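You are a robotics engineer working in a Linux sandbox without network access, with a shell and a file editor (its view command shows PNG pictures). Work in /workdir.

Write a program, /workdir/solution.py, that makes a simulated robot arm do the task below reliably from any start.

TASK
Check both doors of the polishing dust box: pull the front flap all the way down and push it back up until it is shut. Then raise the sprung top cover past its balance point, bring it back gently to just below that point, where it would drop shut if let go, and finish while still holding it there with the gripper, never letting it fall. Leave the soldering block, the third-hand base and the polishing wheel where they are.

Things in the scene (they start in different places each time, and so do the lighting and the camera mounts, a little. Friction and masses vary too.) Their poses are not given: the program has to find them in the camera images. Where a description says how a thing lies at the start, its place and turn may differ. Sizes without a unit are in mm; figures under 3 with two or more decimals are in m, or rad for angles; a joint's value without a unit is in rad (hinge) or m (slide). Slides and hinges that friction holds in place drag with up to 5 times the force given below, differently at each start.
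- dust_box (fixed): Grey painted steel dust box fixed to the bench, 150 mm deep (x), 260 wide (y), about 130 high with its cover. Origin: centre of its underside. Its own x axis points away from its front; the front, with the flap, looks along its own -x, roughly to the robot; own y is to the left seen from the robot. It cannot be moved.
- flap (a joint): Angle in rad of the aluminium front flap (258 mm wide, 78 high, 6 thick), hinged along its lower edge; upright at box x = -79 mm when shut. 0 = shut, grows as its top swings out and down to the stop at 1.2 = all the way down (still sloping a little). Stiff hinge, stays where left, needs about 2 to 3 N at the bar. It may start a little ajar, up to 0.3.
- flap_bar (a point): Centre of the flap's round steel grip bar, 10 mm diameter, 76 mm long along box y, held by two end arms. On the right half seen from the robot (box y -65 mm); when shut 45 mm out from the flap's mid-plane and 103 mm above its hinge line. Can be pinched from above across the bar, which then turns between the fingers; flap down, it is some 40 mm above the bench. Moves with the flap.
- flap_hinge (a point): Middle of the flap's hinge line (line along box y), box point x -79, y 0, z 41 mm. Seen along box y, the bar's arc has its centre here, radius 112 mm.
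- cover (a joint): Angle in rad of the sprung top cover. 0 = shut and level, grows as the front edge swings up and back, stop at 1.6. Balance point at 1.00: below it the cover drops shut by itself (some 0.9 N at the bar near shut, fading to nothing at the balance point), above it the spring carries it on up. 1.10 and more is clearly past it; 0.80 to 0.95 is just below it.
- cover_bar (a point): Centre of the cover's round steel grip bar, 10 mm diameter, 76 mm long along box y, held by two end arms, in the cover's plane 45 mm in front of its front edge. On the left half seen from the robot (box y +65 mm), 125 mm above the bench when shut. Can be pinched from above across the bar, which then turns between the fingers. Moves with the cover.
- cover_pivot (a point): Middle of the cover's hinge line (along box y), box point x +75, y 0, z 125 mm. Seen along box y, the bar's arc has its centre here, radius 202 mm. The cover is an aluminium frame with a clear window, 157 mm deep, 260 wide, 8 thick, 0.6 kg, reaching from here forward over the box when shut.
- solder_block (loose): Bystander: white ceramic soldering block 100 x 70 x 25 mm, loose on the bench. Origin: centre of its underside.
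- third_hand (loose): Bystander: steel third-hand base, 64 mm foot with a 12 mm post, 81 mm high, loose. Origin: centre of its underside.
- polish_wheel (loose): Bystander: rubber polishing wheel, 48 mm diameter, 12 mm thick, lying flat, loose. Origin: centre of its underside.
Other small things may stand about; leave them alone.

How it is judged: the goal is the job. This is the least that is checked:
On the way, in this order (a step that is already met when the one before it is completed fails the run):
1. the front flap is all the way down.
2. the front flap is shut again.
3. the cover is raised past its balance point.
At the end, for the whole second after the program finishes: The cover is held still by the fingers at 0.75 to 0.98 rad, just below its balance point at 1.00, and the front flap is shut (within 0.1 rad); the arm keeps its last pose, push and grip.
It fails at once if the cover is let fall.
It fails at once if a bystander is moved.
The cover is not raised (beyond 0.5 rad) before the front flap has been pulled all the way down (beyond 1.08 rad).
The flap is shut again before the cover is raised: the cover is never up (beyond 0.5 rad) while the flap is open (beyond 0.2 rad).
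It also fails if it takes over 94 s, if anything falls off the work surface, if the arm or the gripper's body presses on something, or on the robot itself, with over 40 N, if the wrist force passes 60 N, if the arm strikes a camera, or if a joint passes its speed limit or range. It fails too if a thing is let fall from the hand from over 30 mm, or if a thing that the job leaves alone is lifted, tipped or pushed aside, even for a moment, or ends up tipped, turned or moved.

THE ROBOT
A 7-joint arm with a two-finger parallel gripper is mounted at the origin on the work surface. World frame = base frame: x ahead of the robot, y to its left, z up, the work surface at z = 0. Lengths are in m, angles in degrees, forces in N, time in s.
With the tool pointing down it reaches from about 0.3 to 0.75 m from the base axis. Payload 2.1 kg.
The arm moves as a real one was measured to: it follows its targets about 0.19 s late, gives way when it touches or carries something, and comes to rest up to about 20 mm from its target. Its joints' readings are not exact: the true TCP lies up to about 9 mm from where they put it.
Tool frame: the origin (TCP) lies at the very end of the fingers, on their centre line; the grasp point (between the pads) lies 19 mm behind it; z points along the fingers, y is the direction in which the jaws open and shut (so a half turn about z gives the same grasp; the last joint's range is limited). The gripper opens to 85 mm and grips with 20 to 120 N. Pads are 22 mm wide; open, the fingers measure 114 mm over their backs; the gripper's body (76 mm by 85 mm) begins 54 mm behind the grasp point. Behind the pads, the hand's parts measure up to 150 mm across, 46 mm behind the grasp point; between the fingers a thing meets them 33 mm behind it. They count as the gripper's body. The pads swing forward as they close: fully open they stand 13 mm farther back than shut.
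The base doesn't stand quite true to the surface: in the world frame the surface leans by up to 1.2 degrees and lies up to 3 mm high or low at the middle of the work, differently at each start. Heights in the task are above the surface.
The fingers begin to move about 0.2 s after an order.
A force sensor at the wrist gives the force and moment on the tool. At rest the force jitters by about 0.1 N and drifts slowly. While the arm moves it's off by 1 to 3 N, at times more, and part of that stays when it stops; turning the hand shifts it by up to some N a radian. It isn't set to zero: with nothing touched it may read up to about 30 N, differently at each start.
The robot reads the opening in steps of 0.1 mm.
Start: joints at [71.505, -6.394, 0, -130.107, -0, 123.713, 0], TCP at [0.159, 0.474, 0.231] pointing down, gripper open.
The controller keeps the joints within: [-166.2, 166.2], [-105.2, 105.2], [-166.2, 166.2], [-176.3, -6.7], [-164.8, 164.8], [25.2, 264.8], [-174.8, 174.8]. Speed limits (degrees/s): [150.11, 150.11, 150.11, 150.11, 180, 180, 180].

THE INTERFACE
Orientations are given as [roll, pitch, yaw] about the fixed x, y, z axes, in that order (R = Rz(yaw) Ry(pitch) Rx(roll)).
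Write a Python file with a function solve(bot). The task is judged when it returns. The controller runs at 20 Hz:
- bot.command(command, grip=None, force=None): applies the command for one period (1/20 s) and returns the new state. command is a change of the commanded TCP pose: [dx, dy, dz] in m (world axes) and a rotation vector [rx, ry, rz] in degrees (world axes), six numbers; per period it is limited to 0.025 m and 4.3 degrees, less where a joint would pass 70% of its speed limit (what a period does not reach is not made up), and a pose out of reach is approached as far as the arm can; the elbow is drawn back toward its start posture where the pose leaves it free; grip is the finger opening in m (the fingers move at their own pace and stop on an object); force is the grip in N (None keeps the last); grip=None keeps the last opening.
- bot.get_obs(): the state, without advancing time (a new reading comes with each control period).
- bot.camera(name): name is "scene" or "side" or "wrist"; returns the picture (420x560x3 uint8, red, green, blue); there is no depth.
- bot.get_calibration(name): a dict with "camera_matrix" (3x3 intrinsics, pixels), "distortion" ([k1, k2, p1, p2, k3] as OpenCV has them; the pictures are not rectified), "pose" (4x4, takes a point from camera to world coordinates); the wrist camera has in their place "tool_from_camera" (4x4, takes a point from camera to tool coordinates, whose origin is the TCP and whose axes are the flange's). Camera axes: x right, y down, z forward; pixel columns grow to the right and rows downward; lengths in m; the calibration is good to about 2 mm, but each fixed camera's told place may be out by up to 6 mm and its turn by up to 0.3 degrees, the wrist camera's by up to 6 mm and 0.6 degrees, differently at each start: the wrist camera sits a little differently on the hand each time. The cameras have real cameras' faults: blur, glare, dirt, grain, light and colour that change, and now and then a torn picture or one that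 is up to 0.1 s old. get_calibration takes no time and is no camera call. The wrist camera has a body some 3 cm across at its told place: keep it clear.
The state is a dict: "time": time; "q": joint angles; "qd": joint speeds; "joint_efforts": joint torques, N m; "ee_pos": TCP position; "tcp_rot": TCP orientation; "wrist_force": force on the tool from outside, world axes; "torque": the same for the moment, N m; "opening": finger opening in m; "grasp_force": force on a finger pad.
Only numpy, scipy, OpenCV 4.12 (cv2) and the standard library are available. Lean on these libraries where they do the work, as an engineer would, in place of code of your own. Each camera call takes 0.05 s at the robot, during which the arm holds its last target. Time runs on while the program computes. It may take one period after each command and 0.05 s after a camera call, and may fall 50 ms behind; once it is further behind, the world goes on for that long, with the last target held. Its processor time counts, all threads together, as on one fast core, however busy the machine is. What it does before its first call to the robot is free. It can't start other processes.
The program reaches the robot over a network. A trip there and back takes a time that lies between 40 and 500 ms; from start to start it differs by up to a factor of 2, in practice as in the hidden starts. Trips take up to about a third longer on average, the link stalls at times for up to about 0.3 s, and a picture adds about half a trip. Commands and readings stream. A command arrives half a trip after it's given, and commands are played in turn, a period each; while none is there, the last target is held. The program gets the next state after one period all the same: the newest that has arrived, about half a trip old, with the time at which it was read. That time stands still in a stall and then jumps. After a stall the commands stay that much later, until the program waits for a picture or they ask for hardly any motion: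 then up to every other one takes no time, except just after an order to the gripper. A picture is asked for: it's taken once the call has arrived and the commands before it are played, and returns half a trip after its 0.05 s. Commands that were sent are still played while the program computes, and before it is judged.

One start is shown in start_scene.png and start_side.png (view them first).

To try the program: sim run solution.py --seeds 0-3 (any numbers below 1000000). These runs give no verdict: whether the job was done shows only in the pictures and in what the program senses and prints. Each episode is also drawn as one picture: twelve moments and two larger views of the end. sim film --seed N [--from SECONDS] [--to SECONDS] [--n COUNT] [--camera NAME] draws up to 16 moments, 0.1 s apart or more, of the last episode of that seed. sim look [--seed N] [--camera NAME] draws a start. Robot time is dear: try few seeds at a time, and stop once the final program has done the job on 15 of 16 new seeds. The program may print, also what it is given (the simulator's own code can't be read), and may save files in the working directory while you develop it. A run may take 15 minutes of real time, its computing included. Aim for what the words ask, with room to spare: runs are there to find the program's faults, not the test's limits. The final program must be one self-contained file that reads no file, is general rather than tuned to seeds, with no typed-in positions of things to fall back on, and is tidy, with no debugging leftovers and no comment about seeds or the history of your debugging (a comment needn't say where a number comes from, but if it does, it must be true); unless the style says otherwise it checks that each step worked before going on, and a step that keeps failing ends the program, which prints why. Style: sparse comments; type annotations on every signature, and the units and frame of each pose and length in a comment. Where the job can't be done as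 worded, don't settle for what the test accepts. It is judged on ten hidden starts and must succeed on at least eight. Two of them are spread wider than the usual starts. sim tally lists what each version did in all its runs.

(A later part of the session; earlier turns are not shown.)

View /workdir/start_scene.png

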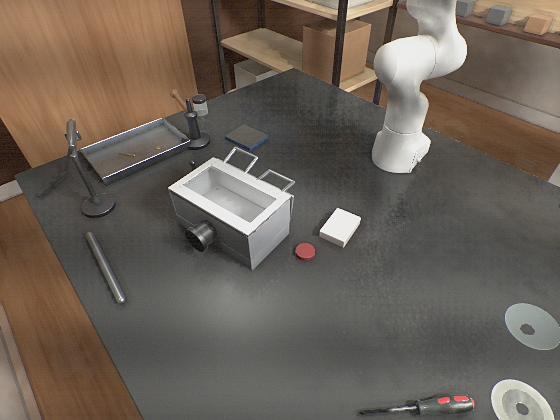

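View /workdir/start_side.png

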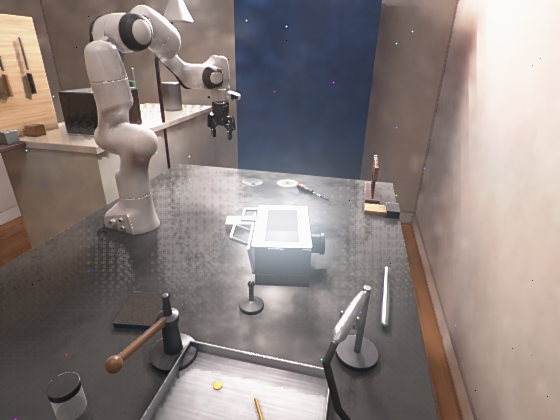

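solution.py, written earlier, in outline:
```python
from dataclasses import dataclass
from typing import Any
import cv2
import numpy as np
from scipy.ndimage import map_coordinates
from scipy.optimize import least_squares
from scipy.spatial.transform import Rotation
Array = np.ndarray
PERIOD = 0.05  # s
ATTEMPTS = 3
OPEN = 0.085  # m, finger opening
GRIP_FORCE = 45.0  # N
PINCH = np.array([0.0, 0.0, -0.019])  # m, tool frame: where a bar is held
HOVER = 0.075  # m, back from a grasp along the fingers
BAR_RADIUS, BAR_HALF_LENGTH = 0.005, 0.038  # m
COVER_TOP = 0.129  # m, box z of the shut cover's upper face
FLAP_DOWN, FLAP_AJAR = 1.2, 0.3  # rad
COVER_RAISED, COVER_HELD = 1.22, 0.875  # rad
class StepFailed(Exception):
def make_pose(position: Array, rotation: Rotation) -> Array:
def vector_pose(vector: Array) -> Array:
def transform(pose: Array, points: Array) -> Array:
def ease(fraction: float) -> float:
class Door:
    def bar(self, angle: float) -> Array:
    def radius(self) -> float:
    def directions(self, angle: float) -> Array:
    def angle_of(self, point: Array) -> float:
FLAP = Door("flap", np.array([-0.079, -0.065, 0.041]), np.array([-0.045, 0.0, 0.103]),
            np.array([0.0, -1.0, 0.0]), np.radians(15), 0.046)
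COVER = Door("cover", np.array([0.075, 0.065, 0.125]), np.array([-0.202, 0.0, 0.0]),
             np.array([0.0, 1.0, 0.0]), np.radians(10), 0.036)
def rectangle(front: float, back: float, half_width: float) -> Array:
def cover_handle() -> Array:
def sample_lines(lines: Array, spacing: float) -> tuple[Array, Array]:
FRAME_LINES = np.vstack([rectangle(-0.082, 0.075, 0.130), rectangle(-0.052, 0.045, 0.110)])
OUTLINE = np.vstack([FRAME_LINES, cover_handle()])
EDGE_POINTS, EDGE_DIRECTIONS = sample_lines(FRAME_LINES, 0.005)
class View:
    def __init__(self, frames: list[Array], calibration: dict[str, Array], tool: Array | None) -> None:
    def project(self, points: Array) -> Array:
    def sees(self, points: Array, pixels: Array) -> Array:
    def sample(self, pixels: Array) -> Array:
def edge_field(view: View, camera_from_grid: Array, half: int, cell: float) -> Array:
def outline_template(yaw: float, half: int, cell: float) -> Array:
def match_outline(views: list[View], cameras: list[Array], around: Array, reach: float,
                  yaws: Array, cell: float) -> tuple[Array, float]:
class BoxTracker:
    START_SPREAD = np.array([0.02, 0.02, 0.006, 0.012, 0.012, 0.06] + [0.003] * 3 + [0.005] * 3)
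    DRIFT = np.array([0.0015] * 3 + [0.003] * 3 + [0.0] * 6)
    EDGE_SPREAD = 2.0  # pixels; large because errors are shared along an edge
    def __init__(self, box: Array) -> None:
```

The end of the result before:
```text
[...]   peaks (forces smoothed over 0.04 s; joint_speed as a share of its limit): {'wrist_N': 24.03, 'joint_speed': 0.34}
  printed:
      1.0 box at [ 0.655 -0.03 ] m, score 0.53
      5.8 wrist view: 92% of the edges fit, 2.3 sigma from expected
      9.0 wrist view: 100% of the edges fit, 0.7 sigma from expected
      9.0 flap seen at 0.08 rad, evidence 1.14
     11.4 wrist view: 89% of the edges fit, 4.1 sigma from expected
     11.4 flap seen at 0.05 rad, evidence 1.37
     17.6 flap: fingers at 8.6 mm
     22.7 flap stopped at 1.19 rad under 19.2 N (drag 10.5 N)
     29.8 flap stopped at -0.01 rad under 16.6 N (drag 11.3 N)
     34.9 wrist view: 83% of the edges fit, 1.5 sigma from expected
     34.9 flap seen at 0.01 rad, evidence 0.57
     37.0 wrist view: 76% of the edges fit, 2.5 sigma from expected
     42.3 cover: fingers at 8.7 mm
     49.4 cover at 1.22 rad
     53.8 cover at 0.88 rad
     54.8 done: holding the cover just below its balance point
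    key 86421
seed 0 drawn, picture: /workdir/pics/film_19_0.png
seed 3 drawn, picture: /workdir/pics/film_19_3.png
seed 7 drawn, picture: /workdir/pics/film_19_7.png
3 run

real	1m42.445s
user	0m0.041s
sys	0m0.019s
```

```bash
cd /workdir; cat > dev/replay.py <<'EOF'
import sys,pickle; sys.path.insert(0,'.')
from solution import *
np.set_printoptions(precision=1,suppress=True,linewidth=170)
def tool(s): return make_pose(s['ee_pos'],Rotation.from_euler('xyz',s['tcp_rot'],degrees=True))
rows=[]
for key in sys.argv[1:]:
    r=pickle.load(open(f'data/run_{key}.pkl','rb'));S=r['shots'];print('==',key)
    v=[View([S[0][1],S[1][1]],r['cal']['scene'],None),View([S[2][1]],r['cal']['side'],None)]
    b,sc=match_outline(v,[x.pose for x in v],vector_pose(np.array([.55,0,0,0,0,0])),.42,np.radians(np.arange(-78,79,3)),.005)
    tr=BoxTracker(b);W=[s for s in S[:-3] if s[0]=='wrist'];tiles=[]
    for k in range(0,len(W),3):
        v=View([w[1] for w in W[k:k+3]],r['cal']['wrist'],tool(W[k+2][2]))
        ok=tr.update(v,[.04,.025,.012][min(k//3,2)]);x=tr.state
        e=tr.flap_evidence(v,Job.FLAP_ANGLES);a=Job.FLAP_ANGLES[e.argmax()]
        print('   ',x[:3]*1e3,np.degrees(x[3:6]),x[6:9]*1e3,np.degrees(x[9:]),'flap %.2f %.2f'%(a,e.max()),'moved',Arm.difference(tool(W[k+2][2]),tool(W[k][2]))[:3]*1e3)
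        im=W[k+1][1][:,:,::-1].astype(np.float32);im=(255*(im/np.percentile(im,99.9)).clip(0,1)**.7).astype(np.uint8).copy()
        T=tr.camera_from_box(v,x)
        for P,c in((EDGE_POINTS[::2],(0,255,0)),(FLAP.bar(a)+np.outer(np.linspace(-.038,.038,8),[0,1,0]),(0,0,255))):
            q=transform(T,P);px=v.project(q)
            for p in px[v.sees(q,px)]: cv2.circle(im,(int(p[0]*8),int(p[1]*8)),7,c,-1,16,3)
        tiles.append(cv2.resize(im,None,fx=.72,fy=.72,interpolation=cv2.INTER_AREA))
    rows.append(np.hstack((tiles+[tiles[0]*0]*3)[:5]))
cv2.imwrite('m.png',np.vstack(rows))
EOF
python3 dev/replay.py 87877 88258 86421 89325; python3 dev/plot.py 87877 17 36 6;  python3 dev/plot.py 88258 41 50 8
```

View /workdir/m.png

```text
== 87877
wrist view: 78% of the edges fit, 1.8 sigma from expected
    [ 610.1 -196.5    5.2] [ -0.3  -0.8 -44.1] [-0.  -0.8  0.9] [0.2 0.  0. ] flap 0.23 0.56 moved [-0.1 -0.2  0.1]
wrist view: 67% of the edges fit, 1.3 sigma from expected
    [ 609.5 -195.9    5.7] [ -0.5  -1.1 -44.2] [-0.7 -2.5  0.5] [0.1 0.1 0. ] flap 0.23 0.63 moved [-0.1 -0.3  0. ]
wrist view: 79% of the edges fit, 4.7 sigma from expected
    [ 608.9 -190.6    2.3] [ -0.5  -1.3 -44.6] [-1.3 -3.8 -0.1] [-0.1  0.2  0.6] flap 0.23 0.62 moved [-0.  -0.1  0. ]
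wrist view: 69% of the edges fit, 1.4 sigma from expected
    [ 609.8 -191.7    2.7] [ -0.3  -1.2 -44.6] [-1.2 -3.7 -0.3] [-0.1  0.1  0.6] flap -0.00 0.47 moved [0.  0.1 0. ]
wrist view: 64% of the edges fit, 2.6 sigma from expected
    [ 611.1 -190.3    4.1] [ -0.3  -0.6 -44.6] [-0.8 -3.7 -0. ] [-0.1  0.1  0.7] flap -0.10 0.00 moved [ 0.  -0.   0.1]
== 88258
wrist view: 86% of the edges fit, 1.9 sigma from expected
    [ 562.5 -188.     1.1] [-0.1 -1.2 11.3] [ 0.2 -0.1  0.3] [0.2 0.1 0. ] flap 0.02 0.89 moved [-0.  -0.  -0.2]
wrist view: 96% of the edges fit, 1.2 sigma from expected
    [ 562.  -188.2    0.2] [-0.4 -1.  11. ] [-0.   0.1  0.2] [0.3 0.1 0.1] flap 0.02 0.66 moved [-0.  0. -0.]
wrist view: 99% of the edges fit, 1.0 sigma from expected
    [ 563.  -188.1   -0.3] [-0.5 -1.  11. ] [-0.4  0.3  0.3] [0.3 0.2 0.1] flap 0.01 0.82 moved [-0.1 -0.1  0. ]
wrist view: 99% of the edges fit, 1.7 sigma from expected
    [ 562.  -184.8   -0.9] [-0.5 -1.  11. ] [-0.3  0.6  0.5] [0.4 0.2 0.1] flap -0.02 0.91 moved [-0.1 -0.1 -0. ]
wrist view: 99% of the edges fit, 2.3 sigma from expected
    [ 564.  -183.7    0.9] [-0.3 -0.9 10.8] [-0.2  0.9  1.4] [0.4 0.1 0.3] flap -0.10 0.00 moved [0.1 0.4 0. ]
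== 86421
wrist view: 92% of the edges fit, 2.3 sigma from expected
    [667.5 -39.1   6.2] [ -0.3  -1.1 -40.6] [ 0.  -1.   1.1] [ 0.3 -0.  -0. ] flap 0.08 0.56 moved [ 0.  -0.4  0. ]
wrist view: 100% of the edges fit, 0.7 sigma from expected
    [669.5 -38.8   6.5] [ -0.1  -1.1 -40.6] [1.1 0.2 1.4] [ 0.3  0.  -0. ] flap 0.08 0.57 moved [ 0.  -0.1  0. ]
wrist view: 89% of the edges fit, 4.1 sigma from expected
    [668.5 -34.4   2.5] [  0.2  -1.2 -40.8] [ 0.6 -0.8  1. ] [0.1 0.1 0.4] flap 0.09 0.63 moved [-0.  -0.1 -0. ]
wrist view: 83% of the edges fit, 1.5 sigma from expected
    [669.8 -34.8   2.1] [  0.4  -1.1 -40.7] [ 0.6 -0.6  0.9] [0.1 0.1 0.4] flap 0.01 0.57 moved [-0.   0.3 -0. ]
wrist view: 76% of the edges fit, 2.5 sigma from expected
    [671.3 -33.6   4.1] [  0.5  -0.7 -40.8] [ 0.9 -0.7  1.3] [0.1 0.  0.5] flap -0.10 0.00 moved [-0.1  0.1 -0. ]
== 89325
wrist view: 88% of the edges fit, 0.8 sigma from expected
    [597.5 162.7   1.7] [-0.2  0.  13.4] [ 0.2 -0.3  0.3] [0. 0. 0.] flap 0.08 1.06 moved [ 0.1 -0.4 -0. ]
wrist view: 98% of the edges fit, 1.2 sigma from expected
    [595.1 165.5   1.2] [-0.4  0.  13.2] [ 2.4 -1.6 -0.2] [0.1 0.2 0. ] flap 0.08 1.03 moved [ 0.2 -0.8  0.3]
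wrist view: 100% of the edges fit, 4.0 sigma from expected
    [592.1 169.7  -0.6] [-0.3  0.  12.9] [ 2.8 -3.  -0.7] [-0.2  0.1  0.4] flap 0.08 1.17 moved [ 0.  -0.1  0.2]
wrist view: 99% of the edges fit, 1.4 sigma from expected
    [592.9 169.7  -1.3] [-0.2  0.3 13. ] [ 2.8 -2.8 -0.8] [-0.1  0.1  0.4] flap -0.00 1.09 moved [ 0. -0.  0.]
wrist view: 95% of the edges fit, 2.2 sigma from expected
    [593.  171.4   0.9] [-0.2  0.6 12.9] [ 3.1 -3.  -0.4] [-0.1  0.   0.6] flap -0.10 0.00 moved [-0.2  0.3  0. ]
 17.1 cmd  0.00 m  0.19 dr   2.5 dy  -1.8 Ft  -0.3 Fr   0.1 Fy   0.2 op 46.1 gf    0 err [-1.8 -1.8  1.8] [-0.1 -0.2 -0. ] give [0. 0.] trim [ 4.6 -1.9  3. ]
 17.4 cmd  0.00 m  0.19 dr   2.5 dy  -1.7 Ft  -0.1 Fr  -0.1 Fy  -0.1 op 46.1 gf    0 err [-1.6 -1.7  2. ] [-0.1 -0.2 -0. ] give [0. 0.] trim [ 5.6 -1.9  2.3]
 17.7 cmd  0.00 m  0.19 dr   1.9 dy  -1.3 Ft   0.3 Fr  -0.0 Fy  -0.2 op 46.1 gf    0 err [-0.9 -1.3  1.7] [-0.1 -0.2 -0. ] give [0. 0.] trim [ 6.4 -1.9  1.5]
 18.0 cmd  0.00 m  0.19 dr   0.9 dy  -0.9 Ft   0.1 Fr   0.1 Fy   0.1 op 46.1 gf    0 err [-0.3 -0.9  0.8] [-0.1 -0.2 -0. ] give [0. 0.] trim [ 6.7 -1.8  1.2]
 18.3 cmd  0.00 m  0.19 dr   0.1 dy  -0.6 Ft   0.0 Fr  -0.1 Fy   0.0 op 46.1 gf    0 err [ 0.2 -0.6  0.3] [-0.1 -0.1 -0. ] give [0. 0.] trim [ 6.7 -1.8  1.2]
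 18.5 cmd  0.00 m  0.19 dr   0.1 dy  -0.6 Ft  -0.2 Fr  -0.2 Fy  -0.0 op 27.7 gf    0 err [ 0.2 -0.6  0.2] [-0.1 -0.1 -0. ] give [0. 0.] trim [ 6.7 -1.8  1.2]
 18.9 cmd  0.00 m  0.21 dr   0.5 dy  -0.1 Ft   1.2 Fr   5.0 Fy  -2.1 op  8.6 gf   49 err [-1.9 -0.1 -0.8] [-0.2  0.   0.1] give [0. 0.] trim [ 6.7 -1.8  1.2]
 19.2 cmd  0.00 m  0.21 dr   0.5 dy  -0.1 Ft   1.3 Fr   4.8 Fy  -2.1 op  8.6 gf   49 err [-1.9 -0.1 -0.7] [-0.2  0.   0.1] give [0. 0.] trim [ 6.7 -1.8  1.2]
 19.5 cmd  0.21 m  0.21 dr   0.5 dy  -0.1 Ft   1.2 Fr   4.9 Fy  -2.2 op  8.6 gf   49 err [-0.   0.  -0.4] [-0.2  0.   0.1] give [1.  0.2] trim [ 6.7 -1.8  1.2]
 19.8 cmd  0.29 m  0.21 dr   0.5 dy  -0.1 Ft   1.3 Fr   4.7 Fy  -2.1 op  8.6 gf   49 err [6.9 0.3 3. ] [-0.2  0.   0.1] give [2.2 0.4] trim [ 6.7 -1.8  1.2]
 20.1 cmd  0.39 m  0.21 dr   0.5 dy  -0.1 Ft  -2.1 Fr   4.8 Fy  -2.4 op  8.6 gf   49 err [16.5  0.4  8.4] [-0.4 -0.2  0.1] give [3.3 0.6] trim [ 6.7 -1.8  1.2]
 20.4 cmd  0.49 m  0.22 dr   0.5 dy  -0.0 Ft  -5.1 Fr   5.4 Fy  -3.4 op  8.6 gf   49 err [25.2  1.  12.9] [-0.4 -0.9  0. ] give [4.8 1.2] trim [ 6.7 -1.8  1.2]
 20.7 cmd  0.59 m  0.28 dr   0.7 dy   0.1 Ft  -6.6 Fr   2.7 Fy  -2.8 op  8.6 gf   49 err [28.9  1.8 16.4] [-0.2 -1.3  0.1] give [5.9 1.8] trim [ 6.7 -1.8  1.2]
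 21.0 cmd  0.68 m  0.33 dr   0.9 dy   0.2 Ft  -7.8 Fr  -2.9 Fy  -1.1 op  8.6 gf   48 err [32.9  2.3 21.9] [ 0.1 -1.9  0.1] give [5.9 2.1] trim [ 6.7 -1.8  1.2]
 21.3 cmd  0.78 m  0.38 dr   1.1 dy   0.2 Ft  -9.0 Fr   0.2 Fy  -1.4 op  8.6 gf   49 err [35.4  2.4 27.5] [ 0.2 -2.6  0.1] give [5.6 2.1] trim [ 6.7 -1.8  1.2]
 21.6 cmd  0.88 m  0.47 dr   1.7 dy   0.4 Ft  -8.8 Fr   1.7 Fy  -1.4 op  8.6 gf   48 err [33.6  2.5 31.3] [ 0.1 -2.9  0.1] give [5.6 2.1] trim [ 6.7 -1.8  1.2]
 21.9 cmd  0.98 m  0.58 dr   2.5 dy   0.5 Ft  -9.5 Fr   2.7 Fy  -2.0 op  8.6 gf   48 err [28.8  2.6 33.7] [-0.1 -3.1  0.1] give [5.8 2.1] trim [ 6.7 -1.8  1.2]
 22.1 cmd  1.08 m  0.70 dr   3.4 dy   0.5 Ft  -8.5 Fr   1.2 Fy  -0.7 op  8.6 gf   47 err [22.8  2.7 34.7] [-0.1 -3.1  0.1] give [6.1 2.3] trim [ 6.7 -1.8  1.2]
 22.5 cmd  1.18 m  0.83 dr   3.9 dy   0.4 Ft  -7.5 Fr   0.8 Fy   0.4 op  8.6 gf   47 err [16.4  2.8 34.2] [ 0.3 -2.9  0.2] give [6.2 2.3] trim [ 6.7 -1.8  1.2]
 22.8 cmd  1.28 m  0.91 dr   3.8 dy   0.4 Ft  -8.9 Fr   1.1 Fy  -0.0 op  8.6 gf   47 err [14.   2.8 37.8] [ 0.3 -2.8  0.3] give [6.3 2.3] trim [ 6.7 -1.8  1.2]
 23.1 cmd  1.37 m  1.02 dr   3.8 dy   0.3 Ft  -9.0 Fr   2.3 Fy  -0.6 op  8.6 gf   48 err [ 9.8  2.7 36.4] [ 0.3 -2.7  0.3] give [6.5 2.3] trim [ 6.7 -1.8  1.2]
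 23.4 cmd  1.41 m  1.14 dr   3.8 dy   0.2 Ft  -8.5 Fr   1.3 Fy   0.2 op  8.6 gf   49 err [ 5.2  2.6 29.3] [ 0.3 -2.5  0.3] give [6.6 2.3] trim [ 6.7 -1.8  1.2]
 23.7 cmd  1.45 m  1.19 dr   3.9 dy   0.1 Ft -19.1 Fr   6.2 Fy  -3.2 op  8.6 gf   51 err [ 3.7  3.  29.1] [ 0.7 -2.6  0.4] give [7.6 2.7] trim [ 6.7 -1.8  1.2]
 24.0 cmd  1.48 m  1.19 dr   3.9 dy   0.0 Ft -21.9 Fr   7.6 Fy  -3.4 op  8.6 gf   51 err [ 5.3  3.6 33.2] [ 0.9 -2.8  0.4] give [9.2 3.2] trim [ 6.7 -1.8  1.2]
 24.1 cmd  1.48 m  1.19 dr   3.9 dy   0.0 Ft -23.1 Fr   8.0 Fy  -4.0 op  8.6 gf   51 err [ 2.3  2.5 23.1] [ 1.  -2.9  0.5] give [9.2 3.2] trim [ 6.7 -1.8  1.2]
 24.6 cmd  1.48 m  1.19 dr   3.9 dy   0.0 Ft -26.2 Fr  10.7 Fy  -6.3 op  8.6 gf   52 err [-2.2  0.8  7.6] [ 1.2 -3.3  0.4] give [9.2 3.2] trim [ 6.7 -1.8  1.2]
 24.9 cmd  1.23 m  1.18 dr   3.8 dy   0.4 Ft -18.7 Fr  10.9 Fy  -7.0 op  8.6 gf   51 err [-3.3  0.7  4.7] [ 1. -2.  0.] give [0. 0.] trim [ 6.7 -1.8  1.2]
 25.2 cmd  1.21 m  1.18 dr   3.7 dy   0.5 Ft -13.5 Fr   9.6 Fy  -5.6 op  8.6 gf   51 err [-2.   1.7  3.8] [ 0.8 -1.  -0. ] give [1.9 1.1] trim [ 6.7 -1.8  1.2]
 25.5 cmd  1.14 m  1.18 dr   3.6 dy   0.5 Ft -13.0 Fr   9.3 Fy  -4.4 op  8.6 gf   51 err [ 1.1  3.  -2.7] [ 0.8 -0.9 -0.1] give [4.9 2.4] trim [ 6.7 -1.8  1.2]
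 25.8 cmd  1.04 m  1.18 dr   3.6 dy   0.5 Ft  -7.8 Fr   6.5 Fy  -2.9 op  8.6 gf   50 err [  3.9   4.  -13.5] [ 0.8 -0.7 -0.1] give [7.3 3.3] trim [ 6.7 -1.8  1.2]
 26.1 cmd  0.95 m  1.18 dr   3.6 dy   0.7 Ft   1.3 Fr   2.4 Fy  -0.8 op  8.6 gf   49 err [  5.6   4.5 -24.4] [ 0.7 -0.1 -0.1] give [8.7 3.6] trim [ 6.7 -1.8  1.2]
 26.4 cmd  0.85 m  1.15 dr   3.5 dy   0.8 Ft   3.8 Fr   0.6 Fy  -1.1 op  8.6 gf   49 err [  5.4   4.7 -31.7] [ 0.8  0.4 -0.1] give [8.9 3.6] trim [ 6.7 -1.8  1.2]
 26.7 cmd  0.75 m  1.06 dr   3.3 dy   0.9 Ft   6.8 Fr  -1.8 Fy   0.0 op  8.6 gf   48 err [  3.    4.8 -33.4] [ 0.7  0.5 -0.2] give [8.9 3.6] trim [ 6.7 -1.8  1.2]
 26.9 cmd  0.65 m  1.00 dr   3.1 dy   1.0 Ft   8.9 Fr  -3.3 Fy   0.5 op  8.6 gf   48 err [ -0.4   4.8 -38.4] [ 0.6  0.7 -0.2] give [8.4 3.6] trim [ 6.7 -1.8  1.2]
 27.2 cmd  0.55 m  0.93 dr   2.9 dy   1.0 Ft  10.1 Fr  -4.3 Fy   0.8 op  8.6 gf   48 err [ -4.2   4.8 -40.6] [ 0.5  1.1 -0.2] give [7.7 3.6] trim [ 6.7 -1.8  1.2]
 27.5 cmd  0.45 m  0.84 dr   2.8 dy   0.9 Ft   9.5 Fr  -4.2 Fy   1.1 op  8.6 gf   47 err [ -8.4   4.7 -41. ] [ 0.4  1.1 -0.3] give [6.9 3.6] trim [ 6.7 -1.8  1.2]
 27.9 cmd  0.35 m  0.73 dr   2.7 dy   0.8 Ft   9.5 Fr  -4.8 Fy   1.3 op  8.6 gf   46 err [-13.    4.5 -39.1] [ 0.3  1.1 -0.3] give [6.1 3.6] trim [ 6.7 -1.8  1.2]
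 28.2 cmd  0.25 m  0.64 dr   2.8 dy   0.6 Ft   9.1 Fr  -4.1 Fy   2.5 op  8.6 gf   46 err [-18.1   4.3 -38.3] [ 0.6  1.  -0.2] give [4.8 3.4] trim [ 6.7 -1.8  1.2]
 28.4 cmd  0.15 m  0.58 dr   2.8 dy   0.5 Ft   9.2 Fr  -3.6 Fy   2.3 op  8.6 gf   46 err [-24.2   3.7 -39.3] [ 0.4  1.1 -0.2] give [3.7 3. ] trim [ 6.7 -1.8  1.2]
 28.8 cmd  0.05 m  0.48 dr   2.9 dy   0.4 Ft   9.0 Fr   1.4 Fy   1.5 op  8.6 gf   45 err [-27.8   3.2 -36.8] [ 0.2  1.2 -0.2] give [3.2 2.8] trim [ 6.7 -1.8  1.2]
 29.1 cmd -0.04 m  0.39 dr   3.1 dy   0.2 Ft   9.0 Fr   0.0 Fy   1.2 op  8.6 gf   45 err [-32.    2.9 -35.5] [ 0.   1.3 -0.3] give [3.2 2.7] trim [ 6.7 -1.8  1.2]
 29.4 cmd -0.14 m  0.31 dr   3.3 dy   0.1 Ft   9.0 Fr   1.4 Fy  -1.2 op  8.6 gf   45 err [-35.8   2.7 -33.4] [-0.3  1.4 -0.3] give [3.4 2.7] trim [ 6.7 -1.8  1.2]
 29.7 cmd -0.24 m  0.21 dr   3.6 dy  -0.0 Ft   9.3 Fr   3.3 Fy  -1.6 op  8.6 gf   45 err [-39.1   2.5 -30.2] [-0.4  1.4 -0.3] give [4.  2.7] trim [ 6.7 -1.8  1.2]
 30.0 cmd -0.29 m  0.09 dr   4.3 dy  -0.3 Ft   8.8 Fr  -2.0 Fy   0.4 op  8.6 gf   44 err [-36.4   2.3 -21.5] [-0.2  1.  -0.3] give [4.  2.7] trim [ 6.7 -1.8  1.2]
 30.1 cmd -0.33 m  0.03 dr   4.5 dy  -0.4 Ft   8.7 Fr  -1.0 Fy  -0.5 op  8.6 gf   44 err [-36.3   2.2 -16.4] [-0.2  1.  -0.3] give [4.  2.7] trim [ 6.7 -1.8  1.2]
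 30.6 cmd -0.37 m -0.03 dr   4.6 dy  -0.6 Ft  13.6 Fr   6.4 Fy   0.0 op  8.6 gf   44 err [-35.2   2.  -13.9] [-0.3  1.1 -0.3] give [4.6 2.7] trim [ 6.7 -1.8  1.2]
 30.9 cmd -0.39 m -0.03 dr   4.6 dy  -0.6 Ft  15.7 Fr   9.4 Fy  -0.4 op  8.6 gf   45 err [-37.5   1.9 -16.4] [-0.5  1.4 -0.3] give [5.9 2.7] trim [ 6.7 -1.8  1.2]
 31.2 cmd -0.39 m -0.03 dr   4.6 dy  -0.6 Ft  17.1 Fr   8.9 Fy  -0.3 op  8.6 gf   45 err [-28.1   1.  -10.7] [-0.6  1.7 -0.3] give [5.9 2.7] trim [ 6.7 -1.8  1.2]
 31.5 cmd -0.39 m -0.03 dr   4.6 dy  -0.6 Ft  16.1 Fr   9.5 Fy  -1.6 op  8.6 gf   45 err [-13.8  -0.3  -2. ] [-0.7  1.9 -0.3] give [5.9 2.7] trim [ 6.7 -1.8  1.2]
 31.8 cmd -0.07 m -0.03 dr   4.5 dy  -0.6 Ft  10.9 Fr  11.2 Fy  -2.8 op  8.6 gf   45 err [-6.6 -0.9  2.4] [-0.7  1.9 -0.2] give [0. 0.] trim [ 6.7 -1.8  1.2]
 32.1 cmd -0.07 m -0.02 dr   4.4 dy  -0.6 Ft   6.5 Fr  13.6 Fy  -3.8 op  8.6 gf   45 err [-6.8 -1.   2.2] [-1.1  1.4 -0. ] give [0. 0.] trim [ 6.7 -1.8  1.2]
 32.4 cmd -0.07 m -0.02 dr   4.4 dy  -0.6 Ft   6.2 Fr  13.4 Fy  -3.8 op  8.6 gf   45 err [-6.7 -0.9  2.2] [-1.   1.1 -0. ] give [0. 0.] trim [ 6.7 -1.8  1.2]
 32.6 cmd -0.07 m -0.07 dr   1.9 dy   1.0 Ft  -0.6 Fr   0.1 Fy  -0.3 op 36.9 gf    0 err [-0.7  1.   1.8] [-0.   0.1  0. ] give [0. 0.] trim [ 6.7 -1.8  1.2]
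 33.0 cmd -0.07 m -0.07 dr  -0.6 dy   0.5 Ft   0.1 Fr   0.3 Fy  -0.1 op 46.1 gf    0 err [-0.1  0.5 -0.6] [ 0.   0.1 -0. ] give [0. 0.] trim [ 6.7 -1.8  1.2]
 33.3 cmd -0.07 m -0.07 dr  -0.6 dy   0.5 Ft  -0.1 Fr   0.2 Fy   0.1 op 46.1 gf    0 err [  3.5   0.6 -13.8] [ 0.1  0.1 -0. ] give [0. 0.] trim [ 6.7 -1.8  1.2]
 33.6 cmd -0.07 m -0.10 dr   3.9 dy   3.6 Ft   0.1 Fr  -0.6 Fy   0.2 op 46.1 gf    0 err [ 13.5   3.8 -36.2] [ 0.4 -0.5  0.1] give [0. 0.] trim [ 6.7 -1.8  1.2]
 33.9 cmd -0.07 m -0.14 dr  27.4 dy   5.1 Ft  -0.8 Fr  -0.0 Fy   0.3 op 46.1 gf    0 err [ 18.8   5.3 -37.1] [ 0.7 -1.  -0.8] give [0. 0.] trim [ 6.7 -1.8  1.2]
 34.2 cmd -0.07 m -0.16 dr  60.0 dy   4.7 Ft  -0.0 Fr   0.1 Fy  -0.2 op 46.1 gf    0 err [ 15.9   4.8 -13.1] [ 0.6 -1.4 -1.1] give [0. 0.] trim [ 6.7 -1.8  1.2]
 34.4 cmd -0.07 m -0.16 dr  69.0 dy   4.6 Ft  -0.3 Fr  -0.0 Fy  -0.2 op 46.1 gf    0 err [ 24.1   4.7 -21.7] [ 0.7 -1.6 -1.1] give [0. 0.] trim [ 6.7 -1.8  1.2]
 34.8 cmd -0.07 m -0.15 dr  80.8 dy   5.5 Ft  -0.2 Fr  -0.0 Fy   0.3 op 85.0 gf    0 err [ 22.2   5.5 -17.8] [ 0.5 -1.4 -1.1] give [0. 0.] trim [ 6.7 -1.8  1.2]
 35.1 cmd -0.07 m -0.14 dr  95.4 dy   5.9 Ft  -0.7 Fr   0.1 Fy   0.0 op 85.0 gf    0 err [16.2  6.  -4.2] [ 0.5 -1.4 -1.2] give [0. 0.] trim [ 6.7 -1.8  1.2]
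 35.4 cmd -0.07 m -0.13 dr  98.0 dy   5.5 Ft  -0.3 Fr  -0.2 Fy   0.1 op 85.0 gf    0 err [14.5  5.5 -2.1] [ 0.6 -1.5 -1.1] give [0. 0.] trim [ 6.7 -1.8  1.2]
 41.2 cmd -0.06 m  0.40 dr  32.3 dy  -6.4 Ft   0.1 Fr  -0.1 Fy  -0.1 op 85.0 gf    0 err [ 5.4 -5.7 -0.7] [ 0.4 -0.2  1.1] give [0. 0.] trim [ 5.5 -4.9  0.9]
 41.6 cmd -0.06 m  0.39 dr  32.1 dy  -6.5 Ft   0.3 Fr   0.1 Fy   0.0 op 77.3 gf    0 err [ 0.8 -6.  18.7] [ 0.2 -0.3  1.2] give [0. 0.] trim [ 5.5 -4.9  0.9]
 42.0 cmd -0.06 m  0.31 dr  21.8 dy  -4.8 Ft   0.5 Fr   0.1 Fy  -0.3 op 36.0 gf    0 err [-3.3 -4.8 28.5] [-0.3 -0.7  1.2] give [0. 0.] trim [ 5.5 -4.9  0.9]
 42.4 cmd -0.06 m  0.18 dr   8.9 dy  -5.0 Ft  -0.3 Fr  -0.4 Fy  -0.1 op 36.0 gf    0 err [ 0.8 -5.   3.8] [-0.3 -0.2  1.2] give [0. 0.] trim [ 5.5 -4.9  0.9]
 42.8 cmd -0.06 m  0.16 dr   7.7 dy  -4.7 Ft   0.3 Fr  -0.2 Fy  -0.1 op 36.0 gf    0 err [ 1.1 -4.7 -1.2] [-0.1 -0.1  1.2] give [0. 0.] trim [ 5.  -3.7  1.2]
 43.2 cmd -0.06 m  0.16 dr   6.9 dy  -3.4 Ft   0.4 Fr  -0.3 Fy  -0.2 op 36.0 gf    0 err [ 1.9 -3.3 -1.1] [ 0.1 -0.2  0.7] give [0. 0.] trim [ 3.9 -1.6  1.8]
 43.6 cmd -0.06 m  0.16 dr   6.1 dy  -1.9 Ft   0.1 Fr  -0.1 Fy  -0.2 op 36.0 gf    0 err [ 2.7 -1.8 -1.1] [ 0.2 -0.1  0.2] give [0. 0.] trim [ 2.4 -0.6  2.3]
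 44.0 cmd -0.06 m  0.16 dr   5.9 dy  -1.5 Ft   0.1 Fr  -0.1 Fy   0.0 op 36.0 gf    0 err [ 2.9 -1.4 -1.1] [ 0.1  0.  -0.1] give [0. 0.] trim [ 0.8 -0.   2.8]
 44.4 cmd -0.06 m  0.16 dr   6.0 dy  -1.5 Ft   0.2 Fr   0.0 Fy   0.1 op 36.0 gf    0 err [ 2.7 -1.5 -1.1] [ 0.   0.1 -0.1] give [0. 0.] trim [-0.8  0.4  3.4]
 44.8 cmd -0.06 m  0.16 dr   6.9 dy  -1.2 Ft   0.0 Fr  -0.2 Fy  -0.1 op 36.0 gf    0 err [ 1.8 -1.2 -1.2] [ 0.   0.1 -0.1] give [0. 0.] trim [-2.2  0.9  4. ]
 45.2 cmd -0.06 m  0.16 dr   8.3 dy  -0.5 Ft  -0.1 Fr  -0.1 Fy  -0.1 op 36.0 gf    0 err [ 0.5 -0.5 -0.4] [-0.   0.1 -0. ] give [0. 0.] trim [-2.5  1.1  4.2]
 45.6 cmd -0.06 m  0.16 dr   9.1 dy   0.0 Ft   0.0 Fr  -0.1 Fy   0.1 op 36.0 gf    0 err [-2.4  0.  11.9] [-0.   0.1 -0. ] give [0. 0.] trim [-2.5  1.1  4.2]
 46.0 cmd -0.06 m  0.13 dr   9.1 dy   1.6 Ft   0.4 Fr   0.2 Fy  -0.1 op 36.0 gf    0 err [-6.7  1.4 23.6] [-0.5 -0.2  0.1] give [0. 0.] trim [-2.5  1.1  4.2]
 46.4 cmd -0.06 m  0.03 dr   6.2 dy   1.5 Ft  -0.1 Fr  -0.1 Fy  -0.1 op 36.0 gf    0 err [-6.1  1.3  7.2] [-0.8  0.2  0.2] give [0. 0.] trim [-2.5  1.1  4.2]
 46.8 cmd -0.06 m  0.02 dr   6.3 dy   1.6 Ft   0.3 Fr  -0.3 Fy  -0.2 op 36.0 gf    0 err [-6.4  1.4  3.2] [-0.8  0.3  0.1] give [0. 0.] trim [-0.8  1.   3.4]
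 47.2 cmd -0.06 m  0.02 dr   5.9 dy   2.1 Ft   0.1 Fr  -0.3 Fy  -0.2 op 36.0 gf    0 err [-5.9  1.9  3.3] [-0.6  0.2 -0.1] give [0. 0.] trim [2.6 0.9 1.8]
 47.6 cmd -0.06 m  0.01 dr   4.6 dy   3.1 Ft  -0.0 Fr   0.0 Fy  -0.1 op 36.0 gf    0 err [-4.6  3.   1.8] [-0.2  0.  -0.7] give [0. 0.] trim [5.6 0.2 0.4]
 48.0 cmd -0.06 m  0.00 dr   1.5 dy   2.2 Ft  -0.0 Fr  -0.2 Fy  -0.0 op 36.0 gf    0 err [-1.5  2.2  0.4] [ 0.1 -0.  -1. ] give [0. 0.] trim [ 7.5 -0.9 -0.2]
 48.4 cmd -0.06 m -0.00 dr  -0.5 dy   0.3 Ft   0.1 Fr  -0.2 Fy   0.2 op 36.0 gf    0 err [ 0.6  0.3 -0.5] [ 0.1 -0.1 -0.6] give [0. 0.] trim [ 7.7 -1.2 -0.2]
 48.8 cmd -0.06 m -0.00 dr  -0.9 dy  -0.1 Ft   0.1 Fr   0.0 Fy   0.0 op 26.4 gf    0 err [ 0.9 -0.1 -0.7] [ 0.1 -0.1 -0.5] give [0. 0.] trim [ 7.7 -1.2 -0.2]
 49.2 cmd -0.06 m -0.00 dr  -1.2 dy  -0.1 Ft   1.4 Fr   0.9 Fy   0.4 op  8.5 gf   49 err [ 1.3 -0.1 -0.7] [-0.  -0.1 -0.2] give [0. 0.] trim [ 7.7 -1.2 -0.2]
 49.6 cmd  0.00 m -0.00 dr  -1.2 dy  -0.1 Ft   1.3 Fr   1.0 Fy   0.4 op  8.5 gf   49 err [ 1.3 -0.1 -0.8] [-0.  -0.1 -0.2] give [0. 0.] trim [ 7.7 -1.2 -0.2]
```

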